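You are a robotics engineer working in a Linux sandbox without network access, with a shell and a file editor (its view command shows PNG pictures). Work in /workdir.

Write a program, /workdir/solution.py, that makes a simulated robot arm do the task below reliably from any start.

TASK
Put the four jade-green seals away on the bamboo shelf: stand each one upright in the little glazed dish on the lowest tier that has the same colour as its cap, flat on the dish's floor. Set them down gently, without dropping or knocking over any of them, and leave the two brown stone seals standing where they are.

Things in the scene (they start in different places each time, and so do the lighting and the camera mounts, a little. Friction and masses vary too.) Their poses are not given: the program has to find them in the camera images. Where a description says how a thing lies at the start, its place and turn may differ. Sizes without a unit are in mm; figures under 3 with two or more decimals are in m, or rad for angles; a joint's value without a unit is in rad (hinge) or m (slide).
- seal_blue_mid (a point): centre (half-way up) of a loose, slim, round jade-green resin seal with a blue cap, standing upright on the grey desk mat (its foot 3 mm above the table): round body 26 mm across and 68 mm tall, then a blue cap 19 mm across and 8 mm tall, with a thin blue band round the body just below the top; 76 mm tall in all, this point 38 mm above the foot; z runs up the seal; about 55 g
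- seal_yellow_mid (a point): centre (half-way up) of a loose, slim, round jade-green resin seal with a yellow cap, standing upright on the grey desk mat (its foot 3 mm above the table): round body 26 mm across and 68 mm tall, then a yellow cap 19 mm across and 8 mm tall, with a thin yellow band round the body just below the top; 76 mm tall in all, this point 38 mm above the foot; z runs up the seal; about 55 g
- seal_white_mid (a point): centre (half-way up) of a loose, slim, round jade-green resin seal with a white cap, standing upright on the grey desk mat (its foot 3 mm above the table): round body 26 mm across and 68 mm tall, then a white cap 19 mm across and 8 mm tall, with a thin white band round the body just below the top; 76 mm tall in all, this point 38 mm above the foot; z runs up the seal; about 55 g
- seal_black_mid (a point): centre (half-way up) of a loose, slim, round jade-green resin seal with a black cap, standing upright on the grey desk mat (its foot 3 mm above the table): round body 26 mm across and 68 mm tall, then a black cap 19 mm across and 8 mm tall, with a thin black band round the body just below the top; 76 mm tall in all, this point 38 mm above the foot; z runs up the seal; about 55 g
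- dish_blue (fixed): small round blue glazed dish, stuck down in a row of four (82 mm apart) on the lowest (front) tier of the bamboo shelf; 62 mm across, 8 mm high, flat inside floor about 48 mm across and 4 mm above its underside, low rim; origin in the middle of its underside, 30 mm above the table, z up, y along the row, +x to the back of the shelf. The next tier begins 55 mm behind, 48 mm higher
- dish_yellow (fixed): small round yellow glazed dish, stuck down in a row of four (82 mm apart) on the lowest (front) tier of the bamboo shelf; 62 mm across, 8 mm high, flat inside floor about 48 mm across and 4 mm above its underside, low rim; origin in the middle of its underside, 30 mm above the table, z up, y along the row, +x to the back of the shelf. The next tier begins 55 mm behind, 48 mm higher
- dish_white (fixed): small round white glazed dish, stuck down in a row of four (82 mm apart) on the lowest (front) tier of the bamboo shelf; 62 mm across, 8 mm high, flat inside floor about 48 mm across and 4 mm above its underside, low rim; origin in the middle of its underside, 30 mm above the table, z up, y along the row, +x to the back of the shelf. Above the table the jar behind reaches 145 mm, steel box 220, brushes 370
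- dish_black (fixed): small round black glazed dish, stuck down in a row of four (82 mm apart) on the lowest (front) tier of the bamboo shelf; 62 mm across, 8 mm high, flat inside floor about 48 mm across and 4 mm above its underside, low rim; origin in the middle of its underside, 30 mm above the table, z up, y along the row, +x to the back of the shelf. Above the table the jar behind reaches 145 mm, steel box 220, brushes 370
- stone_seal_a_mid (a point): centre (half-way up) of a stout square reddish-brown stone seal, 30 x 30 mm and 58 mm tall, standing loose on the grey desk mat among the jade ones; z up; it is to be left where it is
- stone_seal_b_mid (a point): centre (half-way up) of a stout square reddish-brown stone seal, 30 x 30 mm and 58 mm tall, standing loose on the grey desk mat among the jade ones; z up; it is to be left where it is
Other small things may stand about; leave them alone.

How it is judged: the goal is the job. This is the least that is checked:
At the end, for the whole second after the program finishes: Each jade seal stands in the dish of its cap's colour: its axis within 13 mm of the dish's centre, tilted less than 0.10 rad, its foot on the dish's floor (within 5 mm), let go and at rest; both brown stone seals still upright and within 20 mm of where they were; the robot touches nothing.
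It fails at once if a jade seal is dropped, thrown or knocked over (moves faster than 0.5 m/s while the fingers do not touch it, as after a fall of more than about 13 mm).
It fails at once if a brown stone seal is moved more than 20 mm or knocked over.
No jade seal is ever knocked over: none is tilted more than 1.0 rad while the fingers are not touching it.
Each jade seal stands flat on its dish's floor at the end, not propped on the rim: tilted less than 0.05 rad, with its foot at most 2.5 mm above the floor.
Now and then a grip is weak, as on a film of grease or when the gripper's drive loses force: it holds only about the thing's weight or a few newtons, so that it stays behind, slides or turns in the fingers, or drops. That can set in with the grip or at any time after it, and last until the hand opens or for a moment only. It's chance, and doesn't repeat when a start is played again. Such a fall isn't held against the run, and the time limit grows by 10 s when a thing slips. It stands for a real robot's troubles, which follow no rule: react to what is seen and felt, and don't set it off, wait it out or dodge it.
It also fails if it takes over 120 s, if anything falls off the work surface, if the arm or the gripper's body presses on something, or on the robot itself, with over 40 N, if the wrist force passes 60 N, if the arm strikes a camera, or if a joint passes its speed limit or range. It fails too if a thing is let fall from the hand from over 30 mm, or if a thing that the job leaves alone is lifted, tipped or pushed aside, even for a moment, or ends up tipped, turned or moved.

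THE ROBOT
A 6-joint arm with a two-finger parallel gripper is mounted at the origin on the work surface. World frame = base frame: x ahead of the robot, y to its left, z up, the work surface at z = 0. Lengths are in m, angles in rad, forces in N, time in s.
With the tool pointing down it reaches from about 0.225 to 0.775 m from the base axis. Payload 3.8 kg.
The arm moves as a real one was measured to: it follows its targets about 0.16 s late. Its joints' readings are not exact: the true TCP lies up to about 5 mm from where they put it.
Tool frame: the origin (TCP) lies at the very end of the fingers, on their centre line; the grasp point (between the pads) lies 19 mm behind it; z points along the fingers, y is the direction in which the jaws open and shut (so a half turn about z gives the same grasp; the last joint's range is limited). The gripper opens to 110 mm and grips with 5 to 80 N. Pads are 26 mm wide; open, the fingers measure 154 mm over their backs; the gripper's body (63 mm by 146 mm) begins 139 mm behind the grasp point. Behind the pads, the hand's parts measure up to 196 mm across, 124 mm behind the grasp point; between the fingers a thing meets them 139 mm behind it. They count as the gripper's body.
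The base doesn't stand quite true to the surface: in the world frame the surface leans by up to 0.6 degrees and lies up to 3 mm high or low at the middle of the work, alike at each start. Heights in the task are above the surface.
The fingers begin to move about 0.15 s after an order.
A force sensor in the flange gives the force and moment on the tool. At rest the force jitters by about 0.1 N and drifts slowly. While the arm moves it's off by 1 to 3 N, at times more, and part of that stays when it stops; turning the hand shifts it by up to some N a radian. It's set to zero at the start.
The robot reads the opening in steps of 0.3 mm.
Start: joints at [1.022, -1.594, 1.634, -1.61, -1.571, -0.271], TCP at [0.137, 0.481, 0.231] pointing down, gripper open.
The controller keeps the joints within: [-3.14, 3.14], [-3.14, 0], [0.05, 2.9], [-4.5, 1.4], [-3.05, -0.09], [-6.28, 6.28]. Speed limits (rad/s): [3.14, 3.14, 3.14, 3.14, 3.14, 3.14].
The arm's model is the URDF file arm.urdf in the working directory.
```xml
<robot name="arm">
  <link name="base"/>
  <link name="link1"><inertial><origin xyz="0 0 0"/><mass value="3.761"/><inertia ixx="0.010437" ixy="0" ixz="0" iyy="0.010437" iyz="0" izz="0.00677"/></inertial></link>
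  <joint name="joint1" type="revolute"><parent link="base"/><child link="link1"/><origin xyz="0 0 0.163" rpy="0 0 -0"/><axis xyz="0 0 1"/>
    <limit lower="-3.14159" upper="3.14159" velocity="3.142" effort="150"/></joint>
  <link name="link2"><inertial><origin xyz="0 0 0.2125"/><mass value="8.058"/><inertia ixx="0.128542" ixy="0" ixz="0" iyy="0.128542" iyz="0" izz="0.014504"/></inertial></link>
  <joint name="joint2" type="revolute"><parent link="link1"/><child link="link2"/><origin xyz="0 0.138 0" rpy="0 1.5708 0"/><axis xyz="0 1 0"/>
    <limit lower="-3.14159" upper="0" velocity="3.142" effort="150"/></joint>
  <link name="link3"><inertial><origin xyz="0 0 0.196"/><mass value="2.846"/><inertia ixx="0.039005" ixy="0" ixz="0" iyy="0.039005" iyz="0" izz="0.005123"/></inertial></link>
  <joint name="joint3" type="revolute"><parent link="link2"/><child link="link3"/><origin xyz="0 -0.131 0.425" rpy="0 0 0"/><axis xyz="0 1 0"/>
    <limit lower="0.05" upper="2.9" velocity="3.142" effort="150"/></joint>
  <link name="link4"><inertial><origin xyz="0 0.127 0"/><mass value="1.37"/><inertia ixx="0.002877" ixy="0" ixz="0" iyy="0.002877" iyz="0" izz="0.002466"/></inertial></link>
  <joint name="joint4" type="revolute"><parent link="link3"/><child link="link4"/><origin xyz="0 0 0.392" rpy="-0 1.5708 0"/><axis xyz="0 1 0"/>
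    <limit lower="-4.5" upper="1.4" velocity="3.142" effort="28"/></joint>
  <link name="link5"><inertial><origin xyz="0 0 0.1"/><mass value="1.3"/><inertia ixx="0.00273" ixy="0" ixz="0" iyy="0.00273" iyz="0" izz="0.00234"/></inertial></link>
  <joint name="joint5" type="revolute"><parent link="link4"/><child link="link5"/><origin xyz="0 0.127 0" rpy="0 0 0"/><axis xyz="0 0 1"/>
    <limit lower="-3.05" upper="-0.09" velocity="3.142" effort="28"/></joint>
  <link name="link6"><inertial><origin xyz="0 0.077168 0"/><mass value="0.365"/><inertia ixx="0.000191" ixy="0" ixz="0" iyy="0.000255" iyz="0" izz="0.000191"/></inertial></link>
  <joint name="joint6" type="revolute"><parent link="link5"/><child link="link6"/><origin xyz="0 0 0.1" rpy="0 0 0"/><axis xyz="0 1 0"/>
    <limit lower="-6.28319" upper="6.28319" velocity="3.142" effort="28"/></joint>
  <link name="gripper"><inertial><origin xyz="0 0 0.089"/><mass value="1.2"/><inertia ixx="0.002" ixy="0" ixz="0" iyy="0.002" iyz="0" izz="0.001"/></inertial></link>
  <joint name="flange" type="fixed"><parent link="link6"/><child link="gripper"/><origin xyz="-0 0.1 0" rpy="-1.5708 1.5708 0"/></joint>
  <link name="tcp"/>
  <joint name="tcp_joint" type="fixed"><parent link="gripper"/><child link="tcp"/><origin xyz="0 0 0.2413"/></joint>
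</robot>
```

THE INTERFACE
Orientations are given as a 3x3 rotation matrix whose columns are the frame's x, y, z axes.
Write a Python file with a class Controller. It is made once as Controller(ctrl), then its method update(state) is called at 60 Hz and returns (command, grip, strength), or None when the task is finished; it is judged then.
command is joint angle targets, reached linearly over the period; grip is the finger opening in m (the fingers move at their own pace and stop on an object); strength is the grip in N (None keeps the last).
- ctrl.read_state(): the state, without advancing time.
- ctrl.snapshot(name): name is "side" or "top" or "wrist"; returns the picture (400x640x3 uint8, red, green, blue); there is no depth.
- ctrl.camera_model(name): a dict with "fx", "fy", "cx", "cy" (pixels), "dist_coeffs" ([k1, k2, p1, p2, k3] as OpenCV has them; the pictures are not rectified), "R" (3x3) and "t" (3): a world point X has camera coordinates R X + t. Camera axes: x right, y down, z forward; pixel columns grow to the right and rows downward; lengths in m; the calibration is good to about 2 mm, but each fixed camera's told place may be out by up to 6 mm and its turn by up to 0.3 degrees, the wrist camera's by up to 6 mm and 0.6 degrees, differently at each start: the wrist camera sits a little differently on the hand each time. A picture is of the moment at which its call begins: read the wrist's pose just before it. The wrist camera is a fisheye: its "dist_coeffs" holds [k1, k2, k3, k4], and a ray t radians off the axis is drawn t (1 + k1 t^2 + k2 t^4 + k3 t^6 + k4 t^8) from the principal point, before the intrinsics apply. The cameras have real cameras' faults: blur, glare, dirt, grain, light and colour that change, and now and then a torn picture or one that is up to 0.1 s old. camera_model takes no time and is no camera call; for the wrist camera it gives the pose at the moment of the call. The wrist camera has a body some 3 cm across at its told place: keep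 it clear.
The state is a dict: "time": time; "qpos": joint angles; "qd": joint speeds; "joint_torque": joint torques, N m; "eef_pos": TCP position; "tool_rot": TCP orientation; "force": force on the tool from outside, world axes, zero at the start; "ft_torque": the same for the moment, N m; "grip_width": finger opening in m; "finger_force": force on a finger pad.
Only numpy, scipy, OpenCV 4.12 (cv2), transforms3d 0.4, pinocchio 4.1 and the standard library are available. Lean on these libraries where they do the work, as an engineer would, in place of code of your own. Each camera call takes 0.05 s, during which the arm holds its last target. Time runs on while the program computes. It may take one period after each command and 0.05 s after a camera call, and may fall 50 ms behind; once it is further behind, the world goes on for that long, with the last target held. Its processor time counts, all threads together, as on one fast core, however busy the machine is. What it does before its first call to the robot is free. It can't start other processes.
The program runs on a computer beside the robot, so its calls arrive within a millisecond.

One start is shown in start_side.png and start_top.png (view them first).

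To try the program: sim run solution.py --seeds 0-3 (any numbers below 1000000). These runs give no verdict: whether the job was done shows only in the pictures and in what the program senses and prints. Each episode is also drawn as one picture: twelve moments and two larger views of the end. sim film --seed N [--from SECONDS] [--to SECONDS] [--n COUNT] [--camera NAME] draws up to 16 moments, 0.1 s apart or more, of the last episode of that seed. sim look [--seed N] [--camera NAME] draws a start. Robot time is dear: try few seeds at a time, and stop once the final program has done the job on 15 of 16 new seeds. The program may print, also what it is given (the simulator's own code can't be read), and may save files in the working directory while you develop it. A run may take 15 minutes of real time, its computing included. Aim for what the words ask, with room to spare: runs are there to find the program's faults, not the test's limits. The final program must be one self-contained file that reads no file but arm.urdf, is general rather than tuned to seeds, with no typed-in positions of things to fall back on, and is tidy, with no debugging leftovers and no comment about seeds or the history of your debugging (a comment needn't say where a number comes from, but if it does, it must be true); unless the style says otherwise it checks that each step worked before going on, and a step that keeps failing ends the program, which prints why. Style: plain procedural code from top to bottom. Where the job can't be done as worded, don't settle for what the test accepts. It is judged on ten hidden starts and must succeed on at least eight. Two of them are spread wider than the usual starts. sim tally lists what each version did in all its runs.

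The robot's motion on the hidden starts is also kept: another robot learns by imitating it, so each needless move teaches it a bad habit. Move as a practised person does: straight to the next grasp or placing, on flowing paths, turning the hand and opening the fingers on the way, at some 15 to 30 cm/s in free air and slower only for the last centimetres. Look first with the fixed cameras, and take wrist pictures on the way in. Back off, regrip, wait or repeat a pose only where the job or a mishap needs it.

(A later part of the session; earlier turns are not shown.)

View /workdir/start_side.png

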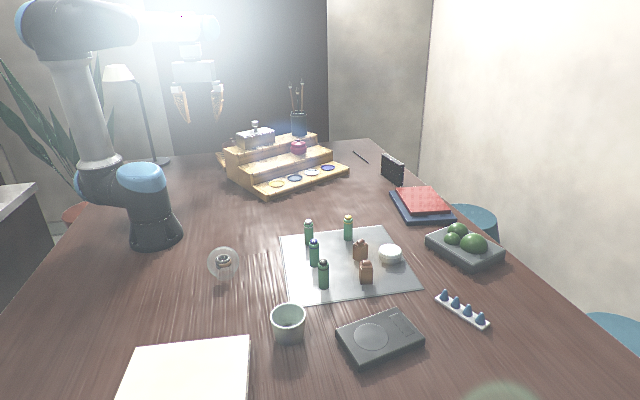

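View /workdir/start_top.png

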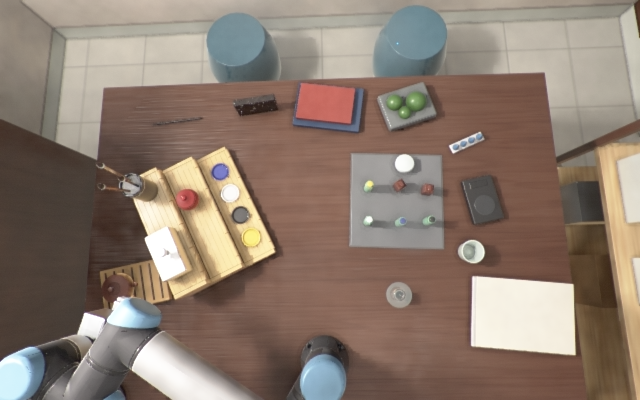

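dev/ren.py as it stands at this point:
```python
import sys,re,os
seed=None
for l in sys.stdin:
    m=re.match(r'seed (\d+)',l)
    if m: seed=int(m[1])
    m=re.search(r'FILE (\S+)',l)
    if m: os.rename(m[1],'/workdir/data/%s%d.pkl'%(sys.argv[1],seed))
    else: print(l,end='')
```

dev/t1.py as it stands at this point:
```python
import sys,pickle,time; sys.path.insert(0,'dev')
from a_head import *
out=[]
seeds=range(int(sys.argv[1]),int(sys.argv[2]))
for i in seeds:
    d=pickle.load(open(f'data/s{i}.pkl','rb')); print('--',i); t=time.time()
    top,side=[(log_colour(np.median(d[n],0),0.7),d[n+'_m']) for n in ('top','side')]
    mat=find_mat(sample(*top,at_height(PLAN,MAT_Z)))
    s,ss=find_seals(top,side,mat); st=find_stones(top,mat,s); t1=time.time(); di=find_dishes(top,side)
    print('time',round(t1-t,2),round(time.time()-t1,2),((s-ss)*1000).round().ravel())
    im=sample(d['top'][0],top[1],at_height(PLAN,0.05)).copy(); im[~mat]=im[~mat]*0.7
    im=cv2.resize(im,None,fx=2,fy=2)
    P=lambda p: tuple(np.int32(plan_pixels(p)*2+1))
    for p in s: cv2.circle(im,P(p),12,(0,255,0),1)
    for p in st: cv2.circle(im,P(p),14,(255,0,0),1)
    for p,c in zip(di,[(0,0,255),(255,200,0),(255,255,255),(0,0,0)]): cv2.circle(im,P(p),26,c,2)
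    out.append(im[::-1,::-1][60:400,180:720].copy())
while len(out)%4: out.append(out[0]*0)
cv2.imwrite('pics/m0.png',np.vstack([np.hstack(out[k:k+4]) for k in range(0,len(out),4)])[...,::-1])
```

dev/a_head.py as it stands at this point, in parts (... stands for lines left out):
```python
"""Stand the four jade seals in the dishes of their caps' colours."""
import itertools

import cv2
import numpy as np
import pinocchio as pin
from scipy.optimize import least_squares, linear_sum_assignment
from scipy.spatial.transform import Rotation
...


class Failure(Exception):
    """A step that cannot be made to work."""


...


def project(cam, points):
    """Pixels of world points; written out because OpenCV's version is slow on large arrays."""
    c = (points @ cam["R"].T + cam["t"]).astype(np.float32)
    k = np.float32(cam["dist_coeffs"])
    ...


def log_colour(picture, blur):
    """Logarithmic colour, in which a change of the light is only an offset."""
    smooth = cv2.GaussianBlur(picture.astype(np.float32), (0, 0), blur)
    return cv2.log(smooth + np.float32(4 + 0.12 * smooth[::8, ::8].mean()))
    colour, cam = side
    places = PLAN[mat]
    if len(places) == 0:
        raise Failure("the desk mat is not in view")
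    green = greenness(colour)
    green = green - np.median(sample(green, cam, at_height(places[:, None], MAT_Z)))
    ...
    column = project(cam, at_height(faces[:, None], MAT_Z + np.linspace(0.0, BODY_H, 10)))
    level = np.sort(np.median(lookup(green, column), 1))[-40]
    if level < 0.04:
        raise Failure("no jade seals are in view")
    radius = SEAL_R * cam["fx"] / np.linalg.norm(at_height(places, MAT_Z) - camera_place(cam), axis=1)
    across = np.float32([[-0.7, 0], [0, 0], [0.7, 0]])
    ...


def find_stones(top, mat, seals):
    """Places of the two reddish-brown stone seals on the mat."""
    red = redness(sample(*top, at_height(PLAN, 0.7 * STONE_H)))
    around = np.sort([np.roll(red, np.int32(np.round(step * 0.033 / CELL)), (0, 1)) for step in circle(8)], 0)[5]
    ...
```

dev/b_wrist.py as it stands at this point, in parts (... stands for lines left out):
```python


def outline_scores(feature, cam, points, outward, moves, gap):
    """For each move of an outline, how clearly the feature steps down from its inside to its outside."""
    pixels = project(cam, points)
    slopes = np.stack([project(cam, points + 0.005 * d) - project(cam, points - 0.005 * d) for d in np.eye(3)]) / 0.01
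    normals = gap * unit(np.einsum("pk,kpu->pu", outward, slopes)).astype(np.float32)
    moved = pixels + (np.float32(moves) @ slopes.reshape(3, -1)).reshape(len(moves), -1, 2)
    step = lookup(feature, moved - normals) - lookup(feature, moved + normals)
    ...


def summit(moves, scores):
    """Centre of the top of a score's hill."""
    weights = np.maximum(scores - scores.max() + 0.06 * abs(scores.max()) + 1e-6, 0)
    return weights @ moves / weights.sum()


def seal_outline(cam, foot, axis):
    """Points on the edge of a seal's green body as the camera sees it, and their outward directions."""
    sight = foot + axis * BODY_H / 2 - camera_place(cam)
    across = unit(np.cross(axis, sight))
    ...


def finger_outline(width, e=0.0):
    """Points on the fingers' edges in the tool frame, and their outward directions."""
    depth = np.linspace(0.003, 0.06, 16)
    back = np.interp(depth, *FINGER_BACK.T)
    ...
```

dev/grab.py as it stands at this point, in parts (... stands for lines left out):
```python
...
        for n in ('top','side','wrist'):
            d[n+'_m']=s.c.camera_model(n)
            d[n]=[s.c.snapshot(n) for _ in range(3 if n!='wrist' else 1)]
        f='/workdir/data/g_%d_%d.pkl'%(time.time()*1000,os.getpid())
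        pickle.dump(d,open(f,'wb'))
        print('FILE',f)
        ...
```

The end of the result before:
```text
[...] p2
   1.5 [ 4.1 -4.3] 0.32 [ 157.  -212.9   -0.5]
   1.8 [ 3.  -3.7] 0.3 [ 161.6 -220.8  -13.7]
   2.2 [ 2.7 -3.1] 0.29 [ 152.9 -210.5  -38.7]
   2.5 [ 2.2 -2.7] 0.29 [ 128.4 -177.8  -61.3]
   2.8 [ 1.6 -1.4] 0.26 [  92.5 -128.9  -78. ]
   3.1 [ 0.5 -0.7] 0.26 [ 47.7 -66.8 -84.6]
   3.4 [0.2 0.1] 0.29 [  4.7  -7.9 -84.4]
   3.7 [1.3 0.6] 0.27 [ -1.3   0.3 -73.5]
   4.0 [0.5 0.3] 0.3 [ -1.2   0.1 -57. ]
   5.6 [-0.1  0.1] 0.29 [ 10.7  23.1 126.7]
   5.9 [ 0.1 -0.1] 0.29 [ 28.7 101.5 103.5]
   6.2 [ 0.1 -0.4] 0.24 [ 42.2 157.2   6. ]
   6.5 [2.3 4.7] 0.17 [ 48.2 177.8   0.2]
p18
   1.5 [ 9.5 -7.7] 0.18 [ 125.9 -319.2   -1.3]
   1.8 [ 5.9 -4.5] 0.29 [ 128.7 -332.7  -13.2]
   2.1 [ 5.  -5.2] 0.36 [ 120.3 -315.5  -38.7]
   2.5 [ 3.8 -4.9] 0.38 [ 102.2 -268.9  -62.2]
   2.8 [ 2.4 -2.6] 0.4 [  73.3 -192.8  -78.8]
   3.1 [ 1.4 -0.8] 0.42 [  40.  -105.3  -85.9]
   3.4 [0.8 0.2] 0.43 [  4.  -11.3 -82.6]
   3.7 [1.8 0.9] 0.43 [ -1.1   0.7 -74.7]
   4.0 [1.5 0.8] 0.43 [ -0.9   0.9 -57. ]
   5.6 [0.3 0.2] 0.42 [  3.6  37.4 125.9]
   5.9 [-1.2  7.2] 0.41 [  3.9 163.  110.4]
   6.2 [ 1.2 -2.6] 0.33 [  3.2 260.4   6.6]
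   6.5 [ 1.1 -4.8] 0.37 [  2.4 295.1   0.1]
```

```bash
cd /workdir; cat > solution.py <<'E'
"""Stand the four jade seals in the dishes of their caps' colours.

The fixed cameras give the layout. The wrist camera, its place on the hand corrected by the look of the
fingers, refines each target on the way in. Motion is a sum of overlapping smooth strokes, so corrections
blend in without a stop. The job is one generator that yields a command each period.
"""
import itertools
from types import SimpleNamespace

import cv2
import numpy as np
import pinocchio as pin
from scipy.optimize import least_squares, linear_sum_assignment
from scipy.spatial.transform import Rotation

cv2.setNumThreads(1)

# The things.
COLOURS = ("blue", "yellow", "white", "black")
MAT_Z = 0.003
SEAL_R, BODY_H, CAP_R, SEAL_H = 0.013, 0.068, 0.0095, 0.076
STONE_R, STONE_H = 0.021, 0.058
DISH_R, DISH_PITCH, DISH_FLOOR_Z, DISH_RIM_Z = 0.031, 0.082, 0.034, 0.038
BOX_TOP_Z = 0.22

# The hand. FINGER_BACK pairs a distance from the fingertip with the finger's thickness there.
PAD_HALF, GRASP_DEPTH = 0.013, 0.019
FINGER_BACK = np.array([[0, 11, 21, 31, 41, 51, 61, 80, 120], [1, 8, 13.5, 18, 22, 25.5, 28.5, 33, 42]]) / 1000
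OPENING, GRIP_FORCE = 0.05, 15.0
GRASP_H = 0.032  # fingertips above the foot of a held seal

# The motion. A pose is the TCP's x, y, z, the heading of the tool's x axis, and the pitch about its y axis.
PERIOD, LAG = 1 / 60, 0.17
SPEED, TURN_SPEED, CREEP = 0.21, 0.9, 0.016
EMPTY_Z, CARRY_Z = 0.15, 0.165
UP = np.array([0.0, 0.0, 1.0])

# The plan view that whole pictures are mapped onto.
CELL = 0.003
PLAN = np.stack(np.meshgrid(np.arange(0.0, 0.81, CELL), np.arange(-0.66, 0.66, CELL), indexing="ij"), -1)
IN_REACH = np.abs(np.linalg.norm(PLAN, axis=-1) - 0.5) < 0.3


class Failure(Exception):
    """A step that cannot be made to work."""


# ---------------------------------------------------------------- geometry

def at_height(xy, z):
    xy = np.asarray(xy, float)
    shape = np.broadcast_shapes(xy.shape[:-1], np.shape(z))
    return np.concatenate([np.broadcast_to(xy, shape + (2,)), np.broadcast_to(z, shape)[..., None]], -1)


def length(v):
    return np.linalg.norm(v, axis=-1)


def unit(v):
    return v / length(v)[..., None]


def heading(angle):
    return np.stack([np.cos(angle), np.sin(angle)], -1)


def bearing(v):
    return np.arctan2(v[1], v[0])


def wrap(angle):
    return (angle + np.pi) % (2 * np.pi) - np.pi


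def circle(count):
    return heading(np.arange(count) * 2 * np.pi / count)


def square_grid(half, step):
    ticks = np.arange(-half, half + step / 2, step)
    return np.stack(np.meshgrid(ticks, ticks, indexing="ij"), -1).reshape(-1, 2)


def tool_rotation(yaw, pitch):
    return Rotation.from_euler("ZYX", [yaw, pitch, np.pi]).as_matrix()


# ---------------------------------------------------------------- pictures

def project(cam, points):
    """Pixels of world points; written out because OpenCV's version is slow on large arrays."""
    c = (points @ cam["R"].T + cam["t"]).astype(np.float32)
    k = np.float32(cam["dist_coeffs"])
    if len(k) == 4:
        r = np.hypot(c[..., 0], c[..., 1]) + np.float32(1e-9)
        t = np.arctan2(r, c[..., 2])
        t2 = t * t
        scale = t * (1 + t2 * (k[0] + t2 * (k[1] + t2 * (k[2] + t2 * k[3])))) / r
        u, v = c[..., 0] * scale, c[..., 1] * scale
    else:
        x, y = c[..., 0] / c[..., 2], c[..., 1] / c[..., 2]
        r2 = np.minimum(x * x + y * y, 1.5)
        scale = 1 + r2 * (k[0] + r2 * (k[1] + r2 * k[4]))
        u = x * scale + 2 * k[2] * x * y + k[3] * (r2 + 2 * x * x)
        v = y * scale + 2 * k[3] * x * y + k[2] * (r2 + 2 * y * y)
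    return np.stack([u * cam["fx"] + cam["cx"], v * cam["fy"] + cam["cy"]], -1).astype(np.float32)


def lookup(image, pixels):
    """Interpolated values at an array of pixels of any shape."""
    count = pixels.size // 2
    rows = np.zeros((count // 512 + 1, 512, 2), np.float32)
    rows.reshape(-1, 2)[:count] = pixels.reshape(-1, 2)
    values = cv2.remap(image, rows, None, cv2.INTER_LINEAR, borderMode=cv2.BORDER_REPLICATE)
    return values.reshape((-1,) + image.shape[2:])[:count].reshape(pixels.shape[:-1] + image.shape[2:])


def sample(image, cam, points):
    return lookup(image, project(cam, points))


def camera_place(cam):
    return -cam["R"].T @ cam["t"]


def log_colour(picture):
    """Logarithmic colour, in which a change of the light is only an offset."""
    smooth = cv2.GaussianBlur(picture.astype(np.float32), (0, 0), 0.7)
    return cv2.log(smooth + np.float32(4 + 0.12 * smooth[::8, ::8].mean()))


def greenness(colour):
    return colour @ np.float32([-0.7, 1.0, -0.3])


def redness(colour):
    return colour @ np.float32([1.0, -1.0, 0.0])


def blueness(colour):
    return colour @ np.float32([-0.5, -0.5, 1.0])


def lightness(colour):
    return colour @ np.float32([0.5, 0.5, 0.0])


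def disc(radius):
    size = 2 * round(radius / CELL) + 1
    return cv2.getStructuringElement(cv2.MORPH_ELLIPSE, (size, size))


def plan_pixels(xy):
    return np.float32((xy - PLAN[0, 0])[..., ::-1] / CELL)


def sorted_ring(plan, radius):
    """For each cell of a plan view, the values at eight places around it, in rising order."""
    return np.sort([np.roll(plan, np.int32(np.round(step * radius / CELL)), (0, 1)) for step in circle(8)], 0)


def peaks(score, count, spacing):
    """Places of the best separate maxima of a plan-view score."""
    score, found = score.astype(np.float32), []
    for _ in range(count):
        i, j = np.unravel_index(score.argmax(), score.shape)
        found.append(PLAN[i, j])
        cv2.circle(score, (int(j), int(i)), round(spacing / CELL), -1e6, -1)
    return np.array(found)


# ---------------------------------------------------------------- the layout

def fixed_view(arm, name, count=3):
    pictures = [arm.ctrl.snapshot(name) for _ in range(count)]
    return SimpleNamespace(colour=log_colour(np.median(pictures, 0)), cam=arm.ctrl.camera_model(name), clear=None)


def plan_view(view, z):
    return sample(view.colour, view.cam, at_height(PLAN, z))


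def find_mat(top):
    """Plan mask of the wide grey areas on the brown table."""
    red = cv2.blur(redness(plan_view(top, MAT_Z)), (3, 3))
    grey = np.uint8(red < np.percentile(red[IN_REACH], [5, 60]).mean())
    grey = cv2.morphologyEx(grey, cv2.MORPH_CLOSE, disc(0.024))
    core = cv2.distanceTransform(grey, cv2.DIST_L2, 5) * CELL > 0.085
    near_core = cv2.distanceTransform(np.uint8(~core), cv2.DIST_L2, 5) * CELL < 0.11
    mat = near_core & (cv2.dilate(grey, disc(0.009)) > 0) & IN_REACH
    if not mat.any():
        raise Failure("the desk mat is not in view")
    return mat


def find_seals(top, side, mat):
    """Places and clearness of the four jade seals: green columns from the side, small spots from above."""
    places = PLAN[mat]
    green = greenness(side.colour)
    green -= np.median(sample(green, side.cam, at_height(places, MAT_Z)))
    toward = camera_place(side.cam) - at_height(places, MAT_Z)
    faces = places + 0.75 * SEAL_R * unit(toward[:, :2])
    column = project(side.cam, at_height(faces[:, None], MAT_Z + np.linspace(0.0, BODY_H, 10)))
    level = np.sort(np.median(lookup(green, column), 1))[-40]
    if level < 0.04:
        raise Failure("no jade seals are in view")
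    radius = np.float32(SEAL_R * side.cam["fx"] / length(toward))
    body = column[:, :, None] + radius[:, None, None, None] * np.float32([[-0.7, 0], [0, 0], [0.7, 0]])

    plan = plan_view(top, MAT_Z + 0.7 * SEAL_H) - 1.5
    change = plan - cv2.medianBlur(np.uint8(np.clip(plan * 60, 0, 255)), 21).astype(np.float32) / 60
    light = change.mean(-1)
    spots = length(change - light[..., None]) + 0.15 * np.abs(light) + greenness(change) - np.abs(redness(change)) / 4
    spots = cv2.GaussianBlur(spots, (0, 0), 2.5)
    spots = np.clip(spots / np.percentile(spots[mat], 98.5), 0, 1.5)
    support = cv2.dilate(spots, disc(0.012))[mat].clip(0, 0.7)

    # Each seal in turn is put where it explains most of the green that the others leave.
    evidence = np.sqrt(np.clip(green / level - 0.08, 0, 0.9)) * 1.5 - 0.6
    chosen, clearness = {}, np.zeros(4)
    for seal in list(range(4)) * 3:
        left, free = evidence.copy(), np.ones(len(places), bool)
        for other, index in chosen.items():
            if other != seal:
                ends = np.int32(np.round(column[index, [0, -1]]))
                cv2.line(left, tuple(ends[0]), tuple(ends[1]), -0.1, round(2 * radius[index]) + 1)
                free &= length(places - places[index]) > 0.042
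        gain = lookup(left, body).mean((1, 2)) + 0.6 * support
        chosen[seal] = np.argmax(np.where(free, gain, -9))
        clearness[seal] = gain[chosen[seal]]
    from_side = places[list(chosen.values())]

    # The two cameras are out by different amounts: pair each column with its spot and split the difference.
    shifts = square_grid(0.024, 0.002)
    fit = lookup(spots, plan_pixels(from_side + shifts[:, None])).sum(1)
    offset = shifts[np.argmax(fit - 500 * (shifts ** 2).sum(1))]
    shifts = square_grid(0.012, 0.001)
    fit = lookup(spots, plan_pixels(from_side + offset + shifts[:, None]))
    own = shifts[np.argmax(fit - 2000 * (shifts ** 2).sum(1)[:, None], 0)]
    return from_side + offset / 2 + own, clearness, -offset / 2


def find_stones(top, mat, seals):
    """Places of the two reddish-brown stone seals on the mat."""
    red = redness(plan_view(top, 0.7 * STONE_H))
    score = cv2.blur(red, (7, 7)) - sorted_ring(red, 0.033)[5]
    among_seals = length(PLAN - seals.mean(0)) < 0.27
    return peaks(np.where(mat & among_seals, score, -1), 2, 0.04)


def dish_evidence(view, slack):
    """Plan-view scores, one for each of COLOURS, for a dish with even, light bamboo around it."""
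    pixels = project(view.cam, at_height(PLAN, DISH_FLOOR_Z))
    plan = cv2.blur(lookup(view.colour, pixels), (3, 3))
    both = np.dstack([lightness(plan), blueness(plan)])
    ring = sorted_ring(both, 0.041)
    light, blue = np.moveaxis(cv2.blur(both, (13, 13)) - ring[3:5].mean(0), -1, 0)
    score = np.dstack([np.minimum(blue - 0.3 * np.abs(light), -2 * light),
                       -blue - np.abs(light),
                       blue - 3 * np.maximum(-light - 0.05, 0),
                       -light - 0.7 * np.maximum(blue - 0.3, 0)])
    uneven = (ring[6] - ring[1]).sum(-1) + 2 * np.maximum(np.median(both[IN_REACH][:, 0]) - ring[2, ..., 0], 0)
    score = np.sign(score) * (np.sqrt(np.abs(score) + 0.02) - np.sqrt(0.02)) - 0.6 * uneven.clip(0, 1)[..., None]
    if view.clear is not None:
        score *= cv2.erode(lookup(view.clear, pixels), disc(DISH_R))[..., None]
    return cv2.dilate(np.float32(score), disc(slack))


def find_dishes(evidence):
    """Centres of the dishes, in the order of COLOURS: the row of four that suits the evidence best."""
    steps = heading(np.radians(np.arange(180.0)))[:, None] * DISH_PITCH * np.arange(-3, 4)[:, None]
    orders = np.array(list(itertools.permutations(range(4))))
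    slots = orders - orders[:, :1] + 3
    best, row = 0.0, None
    for blue in peaks(np.where(IN_REACH, evidence[..., 0], -9), 5, 0.05):
        lines = (blue + square_grid(0.006, 0.003)[:, None, None] + steps).reshape(-1, 7, 2)
        fit = lookup(evidence, plan_pixels(lines))[:, slots, np.arange(4)].sum(-1)
        line, order = np.unravel_index(fit.argmax(), fit.shape)
        if fit.max() > best:
            best, row = fit.max(), lines[line, slots[order]]
    if row is None:
        raise Failure("the row of dishes is not in view")
    return row


def survey(arm):
    top, side = fixed_view(arm, "top"), fixed_view(arm, "side")
    mat = find_mat(top)
    places, clearness, top_error = find_seals(top, side, mat)
    evidence = dish_evidence(top, 0.0) + 0.6 * dish_evidence(side, 0.009)
    seals = [SimpleNamespace(place=p, first_place=p, clearness=c, sightings=[], cap=np.zeros(4))
             for p, c in zip(places, clearness)]
    return SimpleNamespace(seals=seals, waiting=list(seals), stones=find_stones(top, mat, places) + top_error,
                           dish_evidence=evidence, dishes=find_dishes(evidence), dish_sightings=[],
                           floor_z=DISH_FLOOR_Z, floor_doubt=0.009, filled=[])


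# ---------------------------------------------------------------- outlines in wrist pictures

def outline_scores(feature, cam, points, outward, moves, gap, soft):
    """For each move of an outline, how clearly the feature steps down from its inside to its outside."""
    probes = project(cam, points + 0.005 * np.vstack([np.eye(3), -np.eye(3), np.zeros(3)])[:, None])
    slopes = (probes[:3] - probes[3:6]) * np.float32(100)
    normals = np.float32(gap * unit(np.einsum("pk,kpu->pu", outward, slopes)))
    moved = probes[6] + (np.float32(moves) @ slopes.reshape(3, -1)).reshape(len(moves), -1, 2)
    step = lookup(feature, moved - normals) - lookup(feature, moved + normals)
    return (step / (np.abs(step) + np.float32(soft))).mean(1)


def summit(moves, scores):
    """Centre of the top of a score's hill."""
    weights = np.maximum(scores - scores.max() + 0.06 * abs(scores.max()) + 1e-6, 0)
    return weights @ moves / weights.sum()


def fit_outline(feature, cam, outline, place, reach):
    """Slide outline(place) sideways, coarsely and then finely; gives the best place and its score."""
    moves = at_height(square_grid(reach, 0.002), 0.0)
    place = place + moves[outline_scores(feature, cam, *outline(place), moves, 2.5, 0.05).argmax()]
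    moves = at_height(square_grid(0.003, 0.0005), 0.0)
    scores = outline_scores(feature, cam, *outline(place), moves, 1.5, 0.05)
    return place + summit(moves, scores), scores.max()


def seal_outline(cam, foot, axis):
    """Points on the edge of a seal's green body as the camera sees it, and their outward directions."""
    sight = foot + axis * BODY_H / 2 - camera_place(cam)
    across = unit(np.cross(axis, sight))
    arc = heading(np.linspace(0.15, np.pi - 0.15, 11)) @ [across, np.cross(across, axis)]
    facing = -1.0 if axis @ sight > 0 else 1.0
    shoulder = BODY_H - 0.004
    heights = np.linspace(0.003, shoulder, 10)[:, None]
    outward = np.vstack([np.tile(across, (10, 1)), np.tile(-across, (10, 1)), -facing * arc, facing * arc])
    along = np.vstack([heights, heights, np.zeros((11, 1)), np.full((11, 1), shoulder)])
    points = foot + along * axis + SEAL_R * outward
    if facing > 0:
        points, outward = np.vstack([points, foot + BODY_H * axis - CAP_R * arc]), np.vstack([outward, arc])
    return points, outward


def fit_seal(view, foot, axis, reach):
    return fit_outline(view.green, view.cam, lambda at: seal_outline(view.cam, at, axis), foot, reach)


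def finger_outline(width):
    """Points on the fingers' edges in the tool frame, and their outward directions."""
    depth = np.linspace(0.003, 0.06, 16)
    face = np.full(16, width / 2 + 0.0007)
    points = np.vstack([np.stack([np.full(16, PAD_HALF), face, -depth], 1),
                        np.stack([np.full(16, -PAD_HALF), face + np.interp(depth, *FINGER_BACK), -depth], 1),
                        np.linspace([-0.01, face[0], 0], [0.01, face[0], 0], 10)])
    outward = np.repeat([[0.3, -1, 0], [-1, 0.5, 0], [0, -1, 0]], [16, 16, 10], 0)
    return np.vstack([points, points * [1, -1, 1]]), np.vstack([outward, outward * [1, -1, 1]])


def clear_of_hand(tool_cam, width, shape):
    """Mask of the part of a wrist picture that neither the fingers nor the border spoil."""
    clear = np.zeros(shape, np.float32)
    clear[4:-4, 4:-4] = 1
    for side in (-1, 1):
        corners = [[x, side * (width / 2 + y), 0.002 - depth] for depth, thickness in FINGER_BACK.T
                   for x in (-PAD_HALF - 0.002, PAD_HALF) for y in (-0.001, thickness + 0.003)]
        cv2.fillConvexPoly(clear, cv2.convexHull(np.int32(project(tool_cam, np.array(corners)))), 0.0)
    return clear


def correct_mount(arm, view):
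    """Add a picture to the evidence of how far the wrist camera sits from its told place."""
    offsets = at_height(square_grid(0.012, 0.001)[:, None], np.arange(-0.009, 0.0091, 0.003)).reshape(-1, 3)
    orange = view.colour @ np.float32([0.0, 1.0, -1.0])
    told = dict(view.tool_cam, t=view.tool_cam["t"] - view.tool_cam["R"] @ view.mount)
    arm.mount_scores += outline_scores(orange, told, *finger_outline(view.width), offsets, 1.5, 0.1)
    arm.mount = summit(offsets, arm.mount_scores)


def in_view(view, points):
    return sample(view.clear, view.cam, points) > 0.5


def robust_fit(sightings, predict, start):
    """Parameters whose predicted places suit the (place, doubt) sightings, a few of which may be wrong."""
    places, doubts = np.array([s[0] for s in sightings]), np.array([s[1] for s in sightings])
    return least_squares(lambda p: ((predict(p) - places) / doubts[:, None]).ravel(), start, loss="soft_l1",
                         f_scale=0.5, x_scale=0.01, ftol=1e-4).x


def doubt(view, place):
    """Likely error of a place seen in a wrist picture: it grows with the hand's speed and distance."""
    return 0.001 + 0.025 * view.speed + 0.015 * length(place[:2] - view.tcp[:2])


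def cap_scores(view, foot, axis):
    """How well a seal's cap suits each of COLOURS, judged against its body."""
    toward = camera_place(view.cam) - foot
    across = unit(np.cross(axis, toward))
    front = np.cross(across, axis)
    face = square_grid(0.004, 0.002) @ [across, front]
    cap = np.median(sample(view.colour, view.cam, foot + (SEAL_H - 0.002) * axis + face), 0)
    flank = square_grid(1.0, 0.5) @ [0.007 * across, 0.018 * axis]
    body = np.median(sample(view.colour, view.cam, foot + 0.03 * axis + 0.012 * front + flank), 0)
    ground = np.median(sample(view.colour, view.cam, foot + 0.025 * at_height(circle(16), 0.0)), 0)
    blue = blueness(cap - (body + ground) / 2)
    light = lightness(cap - body)
    print("cap", np.round([blue, light, greenness(body - ground), blueness(body-ground)], 2))
    return np.array([blue - 0.05, -blue - 0.05, min(light + 0.1, 0.2) - abs(blue), min(-light - 0.1, 0.3) - abs(blue)])


def sight_seals(scene, view):
    """Refine the places and cap colours of the standing seals that a wrist picture shows."""
    for seal in scene.waiting:
        foot = at_height(seal.place, MAT_Z)
        if not in_view(view, foot + np.outer([0.0, SEAL_H], UP)).all():
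            continue
        foot, score = fit_seal(view, foot, UP, 0.02 if len(seal.sightings) > 2 else 0.028)
        print("seal", scene.seals.index(seal), np.round((foot[:2] - seal.place) * 1000, 1), round(score, 2), round(view.speed, 2))
        if score > 0.17:
            seal.sightings.append((foot[:2], doubt(view, foot)))
            seal.place = robust_fit(seal.sightings, lambda place: place, seal.place)
            seal.cap += cap_scores(view, foot, UP).clip(-0.3, 0.3) * 0.002 / doubt(view, foot)


def sight_dishes(scene, view, held=None):
    """Refine the row of dishes by the rims that a wrist picture shows."""
    if held is not None:
        outline = np.vstack([seal_outline(view.tool_cam, *held)[0], [[0.03, 0.02, -0.06], [0.03, -0.02, -0.06]]])
        hull = cv2.convexHull(np.int32(project(view.tool_cam, outline)))
        cv2.polylines(cv2.fillConvexPoly(view.clear, hull, 0.0), [hull], True, 0.0, 7)
    blue = blueness(view.colour)
    features = (blue, -blue, blue, -lightness(view.colour))
    outward = at_height(circle(48), 0.0)
    for index, feature in enumerate(features):
        centre = at_height(scene.dishes[index], DISH_RIM_Z - 0.002)
        shown = outward[in_view(view, centre + DISH_R * outward)]
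        if len(shown) < 20 or index in scene.filled:
            continue
        reach = 0.012 if len(scene.dish_sightings) > 5 else 0.024
        centre, score = fit_outline(feature, view.cam, lambda at: (at + DISH_R * shown, shown), centre, reach)
        print("dish", index, len(shown), np.round((centre[:2] - scene.dishes[index]) * 1000, 1), round(score, 2), round(view.speed, 2))
        if score > 0.2:
            scene.dish_sightings.append((centre[:2], doubt(view, centre) / min(1.0, 2 * score), index))
    if scene.dish_sightings:
        middle = scene.dishes.mean(0)
        spokes = scene.dishes - middle
        which = [s[2] for s in scene.dish_sightings] + [0, 1, 2, 3]

        def row(p):
            turn = p[2] / DISH_PITCH
            return middle + p[:2] + spokes @ [heading(turn), heading(turn + np.pi / 2)]

        sightings = scene.dish_sightings + [(place, 0.03) for place in scene.dishes]
        scene.dishes = row(robust_fit(sightings, lambda p: row(p)[which], np.zeros(3)))


def held_pose(shift, slide, tilt):
    """Foot and axis, in the tool frame, of a seal that has slid and turned between the pads."""
    axis = np.array([np.sin(tilt), 0.0, -np.cos(tilt)])
    return np.array([shift, 0.0, -GRASP_DEPTH]) - (GRASP_H + GRASP_DEPTH + slide) * axis, axis


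def fit_held(view, shift):
    """Slide and tilt of the seal in the fingers, and the score of that fit."""
    slides, tilts = np.arange(-0.02, 0.04, 0.001), np.arange(-0.6, 0.61, 0.04)
    scores = []
    for tilt in tilts:
        foot, axis = held_pose(shift, 0.0, tilt)
        scores.append(outline_scores(view.green, view.tool_cam, *seal_outline(view.tool_cam, foot, axis),
                                     -np.outer(slides, axis), 1.5, 0.05))
    pairs = np.stack(np.meshgrid(slides, tilts), -1).reshape(-1, 2)
    return *summit(pairs, np.ravel(scores)), np.max(scores)


# ---------------------------------------------------------------- motion

def connect(ctrl):
    model = pin.buildModelFromUrdf("arm.urdf")
    arm = SimpleNamespace(ctrl=ctrl, model=model, data=model.createData(), tcp=model.getFrameId("tcp"),
                          strokes=[], grip=OPENING, strength=GRIP_FORCE, forces=[],
                          mount=np.zeros(3), mount_scores=0.0)
    arm.state = ctrl.read_state()
    arm.q = np.array(arm.state["qpos"])
    arm.goal = np.r_[arm.state["eef_pos"], bearing(arm.state["tool_rot"][:, 0]), 0.0]
    return arm


def now(arm):
    return arm.state["time"]


def target(arm, time):
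    """The pose to be at: the goal, less what is left of each stroke."""
    pose = arm.goal.copy()
    for start, duration, change in arm.strokes:
        pose -= change * (1 + np.cos(np.pi * np.clip((time - start) / duration, 0, 1))) / 2
    return pose


def stroke(arm, start, duration, xy=None, z=None, yaw=None, pitch=None):
    """Add a smooth move of some of the pose's parts; gives the time at which it ends."""
    goal = arm.goal.copy()
    for part, value in ((slice(0, 2), xy), (2, z), (3, yaw), (4, pitch)):
        if value is not None:
            goal[part] = value
    arm.strokes = [s for s in arm.strokes if s[0] + s[1] > now(arm)] + [(start, duration, goal - arm.goal)]
    arm.goal = goal
    return start + duration


def halt(arm):
    arm.goal, arm.strokes = target(arm, now(arm)), []


def tick(arm, ahead=0.0):
    """Command one period of the motion."""
    pose = target(arm, now(arm) + PERIOD + ahead)
    rotation, q = tool_rotation(*pose[3:]), arm.q
    for _ in range(3):
        jacobian = pin.computeFrameJacobian(arm.model, arm.data, q, arm.tcp, pin.LOCAL_WORLD_ALIGNED)
        frame = pin.updateFramePlacement(arm.model, arm.data, arm.tcp)
        error = np.r_[pose[:3] - frame.translation, pin.log3(rotation @ frame.rotation.T)]
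        q = q + np.linalg.solve(jacobian, error)
    if np.abs(q - arm.q).max() > 0.4 or length(error) > 0.001:
        raise Failure("a target is out of the arm's reach")
    arm.q = q
    yield q, arm.grip, arm.strength
    arm.state = arm.ctrl.read_state()
    arm.forces = arm.forces[-29:] + [arm.state["force"][2]]


def run_until(arm, time):
    while now(arm) < time:
        yield from tick(arm)


def look(arm):
    """Take a wrist picture without breaking the motion."""
    yield from tick(arm, ahead=0.025)
    state, cam = arm.state, arm.ctrl.camera_model("wrist")
    colour = log_colour(arm.ctrl.snapshot("wrist"))
    arm.state = arm.ctrl.read_state()
    cam = dict(cam, t=cam["t"] + cam["R"] @ state["tool_rot"] @ arm.mount)
    tool_cam = dict(cam, R=cam["R"] @ state["tool_rot"], t=cam["R"] @ state["eef_pos"] + cam["t"])
    twist = pin.computeFrameJacobian(arm.model, arm.data, state["qpos"], arm.tcp, pin.LOCAL_WORLD_ALIGNED) @ state["qd"]
    return SimpleNamespace(colour=colour, green=greenness(colour), cam=cam, tool_cam=tool_cam, mount=arm.mount,
                           clear=clear_of_hand(tool_cam, state["grip_width"], colour.shape[:2]),
                           width=state["grip_width"], tcp=state["eef_pos"],
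                           speed=length(twist[:3] * [1, 1, 0.3]) + 0.05 * length(twist[3:]))


def travel_time(arm, xy, yaw, pitch=0.0):
    turn = max(abs(yaw - arm.goal[3]), abs(pitch - arm.goal[4]))
    return max(length(xy - arm.goal[:2]) / SPEED, turn / TURN_SPEED, 0.9)


def steer(arm, xy, duration=0.35):
    stroke(arm, now(arm), max(duration, length(xy - arm.goal[:2]) / 0.04), xy=xy)


# ---------------------------------------------------------------- picking

def finger_room(place, yaw, obstacles):
    """Smallest gap between the open fingers around a seal and the (x, y, radius, thickness of finger) obstacles."""
    offsets = obstacles[:, :2] - place
    x = np.abs(heading(yaw) @ offsets.T) - PAD_HALF
    y = np.abs(heading(yaw + np.pi / 2) @ offsets.T) - OPENING / 2 - obstacles[:, 3]
    return (np.hypot(x.clip(0), y.clip(0)) - obstacles[:, 2]).min(-1)


def obstacles_around(scene, seal):
    seen = [s.place - s.first_place for s in scene.seals if s.sightings and s.first_place is not None]
    error = np.median(seen, 0) if seen else 0.0
    return np.array([[*(stone + error), STONE_R, 0.017] for stone in scene.stones]
                    + [[*(s.place + (0.0 if s.sightings else error)), SEAL_R, 0.022]
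                       for s in scene.waiting if s is not seal])


def grasp_yaw(arm, scene, seal):
    """The hand's heading for a grasp, with room for the fingers and little turning; and its cost."""
    inward = bearing(seal.place) - np.pi
    yaws = inward + np.radians(np.arange(-100, 101, 5))
    room = finger_room(seal.place, yaws, obstacles_around(scene, seal))
    cost = 150 * np.maximum(0.016 - room, 0) + 0.2 * np.abs(yaws - arm.goal[3]) + 0.25 * np.abs(yaws - inward - 0.3)
    return yaws[cost.argmin()], cost.min()


def next_seal(arm, scene):
    def cost(seal):
        unsure = 0.0 if seal.sightings else 4 * max(0.8 - seal.clearness, 0)
        return grasp_yaw(arm, scene, seal)[1] + 2 * length(seal.place - arm.goal[:2]) + unsure
    return min(scene.waiting, key=cost)


def sure_of(sightings, place):
    """Whether two sightings, one of them a close and slow one, agree with a place."""
    agreeing = [s[1] for s in sightings if length(s[0] - place) < 0.002 + s[1]]
    return len(agreeing) >= 2 and min(agreeing) < 0.0045


def approach_seal(arm, scene, seal, start):
    """Move over a standing seal, looking on the way, and lower the open fingers around it."""
    yaw, _ = grasp_yaw(arm, scene, seal)
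    first = np.isscalar(arm.mount_scores)
    arrival = stroke(arm, start, travel_time(arm, seal.place, yaw), xy=seal.place, yaw=yaw)
    above = MAT_Z + SEAL_H + 0.022
    drop = arm.goal[2] - above
    duration = max(0.8, drop / 0.12)
    stroke(arm, arrival + 0.3 - duration, duration, z=above)
    seal.sightings = [(place, max(spread, 0.005)) for place, spread in seal.sightings]

    passing = []
    if first:
        for share in (0.2, 0.36, 0.5, 0.62):
            yield from run_until(arm, start + share * (arrival - start) + LAG)
            passing.append((yield from look(arm)))
            correct_mount(arm, passing[-1])
    for moment in (-0.5, -0.2, 0.0, 0.15, 0.35, 0.55, 0.75):
        yield from run_until(arm, arrival + moment)
        view = yield from look(arm)
        if first and moment < 0:
            correct_mount(arm, view)
        sight_seals(scene, view)
        steer(arm, seal.place)
        if moment >= 0 and sure_of(seal.sightings, seal.place):
            break
    else:
        raise Failure("seal not seen")
    end = stroke(arm, now(arm), 0.85, z=MAT_Z + GRASP_H)
    yield from run_until(arm, now(arm) + 0.15)
    sight_seals(scene, (yield from look(arm)))
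    steer(arm, seal.place)
    yield from run_until(arm, end - 0.05)
    return passing


def grasp(arm, scene, seal, passing):
    arm.grip = 0.0
    deadline = now(arm) + 1.5
    yield from tick(arm)
    if passing:
        views = sorted(passing, key=lambda v: -in_view(v, at_height(scene.dishes, DISH_RIM_Z)).sum())[:2]
        scene.dishes = find_dishes(scene.dish_evidence + sum(dish_evidence(v, 0.012) for v in views))
        for view in views:
            sight_dishes(scene, view)
    while now(arm) < deadline and (arm.state["finger_force"] < 0.6 * arm.strength or arm.state["grip_width"] > 0.03):
        yield from tick(arm)
    view = yield from look(arm)
    print("grasp", round(now(arm), 2), arm.state["grip_width"], arm.state["finger_force"], arm.mount * 1000)
    foot, axis = held_pose(0.0, 0.0, 0.0)
    foot, score = fit_outline(view.green, view.tool_cam, lambda at: seal_outline(view.tool_cam, at, axis), foot, 0.01)
    print("held", np.round(foot * 1000, 1), score)
    return foot[0]


def colour_of(scene, seal):
    free = [c for c in range(4) if c not in scene.filled]
    _, colours = linear_sum_assignment([s.cap[free] for s in scene.waiting], maximize=True)
    return free[colours[scene.waiting.index(seal)]]


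# ---------------------------------------------------------------- placing

def carry(arm, scene, dish, shift):
    along = bearing(scene.dishes[0] - scene.dishes[1])
    along = bearing(scene.dishes[dish]) - np.pi + wrap(2 * (along - bearing(scene.dishes[dish]))) / 2
    yaw = np.clip(arm.goal[3], along - 0.5, along + 0.5)
    start = now(arm)
    stroke(arm, start, 0.95, z=CARRY_Z)
    aim = lambda: scene.dishes[dish] - shift * heading(yaw)
    arrival = stroke(arm, start + 0.55, travel_time(arm, aim(), yaw), xy=aim(), yaw=yaw)
    contact = scene.floor_z + GRASP_H
    low = stroke(arm, arrival - 0.4, 1.1, z=contact + scene.floor_doubt)
    for moment in (start + 0.5, arrival - 0.5, arrival - 0.2, arrival + 0.05, arrival + 0.3):
        yield from run_until(arm, moment)
        view = yield from look(arm)
        slide, tilt, score = fit_held(view, shift)
        print("hold", round(now(arm), 2), round(slide * 1000, 1), round(tilt, 2), round(score, 2), view.width, arm.state["finger_force"])
        if moment > start + 0.5:
            sight_dishes(scene, view, held_pose(shift, slide, tilt))
            steer(arm, aim())
    yield from run_until(arm, low - 0.1)
    while arm.goal[2] > contact - 0.012:
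        if np.mean(arm.forces[-2:]) - np.median(arm.forces[-20:]) > 2.0:
            break
        arm.goal[2] -= CREEP * PERIOD
        yield from tick(arm)
    halt(arm)
    touched = arm.state["eef_pos"][2]
    print("touch", round(now(arm), 2), round((touched - contact) * 1000, 1))
    arm.goal[2] = touched
    scene.floor_z, scene.floor_doubt = touched - GRASP_H, 0.005
    arm.grip = OPENING
    while arm.state["grip_width"] < 0.04:
        yield from tick(arm)


def do_job(arm):
    scene = survey(arm)
    start = now(arm)
    stroke(arm, start, 0.7, z=max(arm.goal[2], BOX_TOP_Z + 0.035))
    start += 0.15
    while scene.waiting:
        seal = next_seal(arm, scene)
        passing = yield from approach_seal(arm, scene, seal, start)
        shift = yield from grasp(arm, scene, seal, passing)
        dish = colour_of(scene, seal)
        print("colour", COLOURS[dish], seal.cap.round(2), "fixed err", np.round((seal.first_place - seal.place) * 1000))
        yield from carry(arm, scene, dish, shift)
        scene.waiting.remove(seal)
        scene.filled.append(dish)
        start = now(arm) + 0.45
        stroke(arm, now(arm), 0.75, z=EMPTY_Z)
        yield from run_until(arm, start - 0.1)
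        view = yield from look(arm)
        foot, score = fit_seal(view, at_height(scene.dishes[dish], scene.floor_z), UP, 0.016)
        print("placed", np.round((foot[:2] - scene.dishes[dish]) * 1000, 1), round(score, 2))
        start = max(start, now(arm))
    yield from run_until(arm, now(arm) + 0.6)


def main(ctrl):
    arm = connect(ctrl)
    try:
        yield from do_job(arm)
    except Failure as failure:
        print("Stopped:", failure)


class Controller:
    def __init__(self, ctrl):
        self.job = main(ctrl)

    def update(self, state):
        return next(self.job, None)
E
sed -i 's/scene.seals.index(seal)/[s is seal for s in scene.seals].index(True)/; s/scene.waiting.index(seal)/[s is seal for s in scene.waiting].index(True)/; s/scene.waiting.remove(seal)/scene.waiting = [s for s in scene.waiting if s is not seal]/' solution.py
cat > dev/rec.py <<'E'


import pickle as _p, time as _t, os as _o
class _Rec:
    def __init__(s,c):
        s.c=c; s.name='/workdir/data/g_%d_%d.pkl'%(_t.time()*1000,_o.getpid()); s.f=open(s.name,'wb'); print('FILE',s.name)
    def put(s,*a): _p.dump(a,s.f); s.f.flush()
    def read_state(s): return s.c.read_state()
    def camera_model(s,n): return s.c.camera_model(n)
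    def snapshot(s,n):
        st=s.c.read_state(); m=s.c.camera_model(n); im=s.c.snapshot(n); s.put('pic',n,st,m,im); return im
_C=Controller
class Controller:
    def __init__(s,ctrl): s.r=_Rec(ctrl); s.c=_C(s.r)
    def update(s,st):
        r=s.c.update(st); s.r.put('tick',st,r); return r
E
cat > dev/go.sh <<'E'
#!/bin/bash
cd /workdir; cat ${2:-solution.py} dev/rec.py > dev/run.py; sim run dev/run.py --seeds $1 | python dev/ren.py ${3:-e} | tee data/last.txt >> data/all.txt
E
chmod +x dev/go.sh
cat > dev/lib.py <<'E'
import pickle,sys,numpy as np,cv2
sys.path.insert(0,'/workdir')
np.set_printoptions(precision=2,suppress=True,linewidth=170)
def load(n):
    f=open(f'/workdir/data/{n}.pkl','rb'); pics=[];ticks=[]
    while True:
        try: a=pickle.load(f)
        except Exception: break
        if isinstance(a,dict): return [('pic',k,None,a[k+'_m'],im)[1:] for k in('top','side') for im in a[k]],[]
        (pics if a[0]=='pic' else ticks).append(a[1:])
    return pics,ticks
class Fake:
    def __init__(s,pics): s.p={n:[p for p in pics if p[0]==n] for n in('top','side')}; s.m={n:s.p[n][0][2] for n in s.p}
    def snapshot(s,n): return s.p[n].pop(0)[3]
    def camera_model(s,n): return s.m[n]
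def sheet(t,n,name='m0'):
    t=list(t)
    while len(t)%n: t.append(t[0]*0)
    cv2.imwrite(f'/workdir/pics/{name}.png',np.vstack([np.hstack(t[i:i+n]) for i in range(0,len(t),n)])[...,::-1])
E
cat > dev/t1.py <<'E'
from lib import *
from solution import *
import time
out=[]
for n in sys.argv[1:]:
    pics,_=load(n); t=time.time(); sc=survey(SimpleNamespace(ctrl=Fake(pics)))
    print(n,round(time.time()-t,2),np.array([s.clearness for s in sc.seals]),lookup(sc.dish_evidence,plan_pixels(sc.dishes)).diagonal())
    im=cv2.resize(sample(pics[0][3],pics[0][2],at_height(PLAN,0.045)),None,fx=1.6,fy=1.6)
    P=lambda p: tuple(np.int32(plan_pixels(p)*1.6+1))
    for s in sc.seals: cv2.circle(im,P(s.place),11,(0,255,0),1)
    for p in sc.stones: cv2.circle(im,P(p),12,(255,0,0),1)
    for p,c in zip(sc.dishes,[(0,0,255),(255,160,0),(0,255,255),(0,0,0)]): cv2.circle(im,P(p),21,c,2)
    im=im[::-1,::-1][30:320,120:580].copy(); cv2.putText(im,n,(5,20),0,.7,(255,0,255),2); out.append(im)
sheet(out,4)
E
python dev/t1.py s{0..19}
```

View /workdir/pics/m0.png

```text
s0 0.44 [1.1  1.09 1.06 1.05] [0.79 0.46 0.49 0.93]
s1 0.48 [1.13 1.07 1.07 0.6 ] [0.63 0.36 0.25 0.74]
s2 0.45 [0.77 1.06 1.   0.63] [0.74 0.39 0.45 0.87]
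s3 0.55 [1.09 0.71 1.06 0.61] [0.7  0.27 0.52 0.93]
s4 0.56 [1.08 1.01 0.96 0.93] [0.69 0.34 0.46 0.9 ]
s5 0.45 [1.07 1.07 1.04 0.9 ] [0.5  0.19 0.   0.44]
s6 0.41 [1.03 1.02 1.01 0.99] [ 0.59 -0.07  0.32  0.71]
s7 0.45 [1.09 0.9  0.91 0.88] [0.87 0.41 0.45 0.88]
s8 0.45 [1.03 1.01 1.01 0.93] [0.69 0.35 0.55 0.86]
s9 0.5 [1.08 0.99 0.99 0.86] [ 0.41 -0.03 -0.01  0.38]
s10 0.36 [1.09 1.08 1.04 0.79] [0.68 0.36 0.48 1.04]
s11 0.49 [1.11 1.04 0.98 0.98] [0.23 0.14 0.02 0.45]
s12 0.43 [1.06 1.06 1.04 1.03] [0.61 0.4  0.44 1.01]
s13 0.42 [1.12 1.1  0.98 0.94] [ 0.47 -0.07  0.31  0.52]
s14 0.4 [1.04 1.03 1.01 0.95] [0.32 0.22 0.19 0.68]
s15 0.45 [1.06 0.91 0.83 0.41] [0.78 0.39 0.26 0.76]
s16 0.45 [1.07 0.99 0.97 0.91] [0.89 0.26 0.41 0.96]
s17 0.36 [1.11 1.08 1.06 1.  ] [0.75 0.29 0.29 0.87]
s18 0.47 [1.1  1.03 0.94 0.89] [ 0.55 -0.12  0.03  0.24]
s19 0.36 [1.05 1.   0.96 0.84] [0.65 0.07 0.35 0.63]
```

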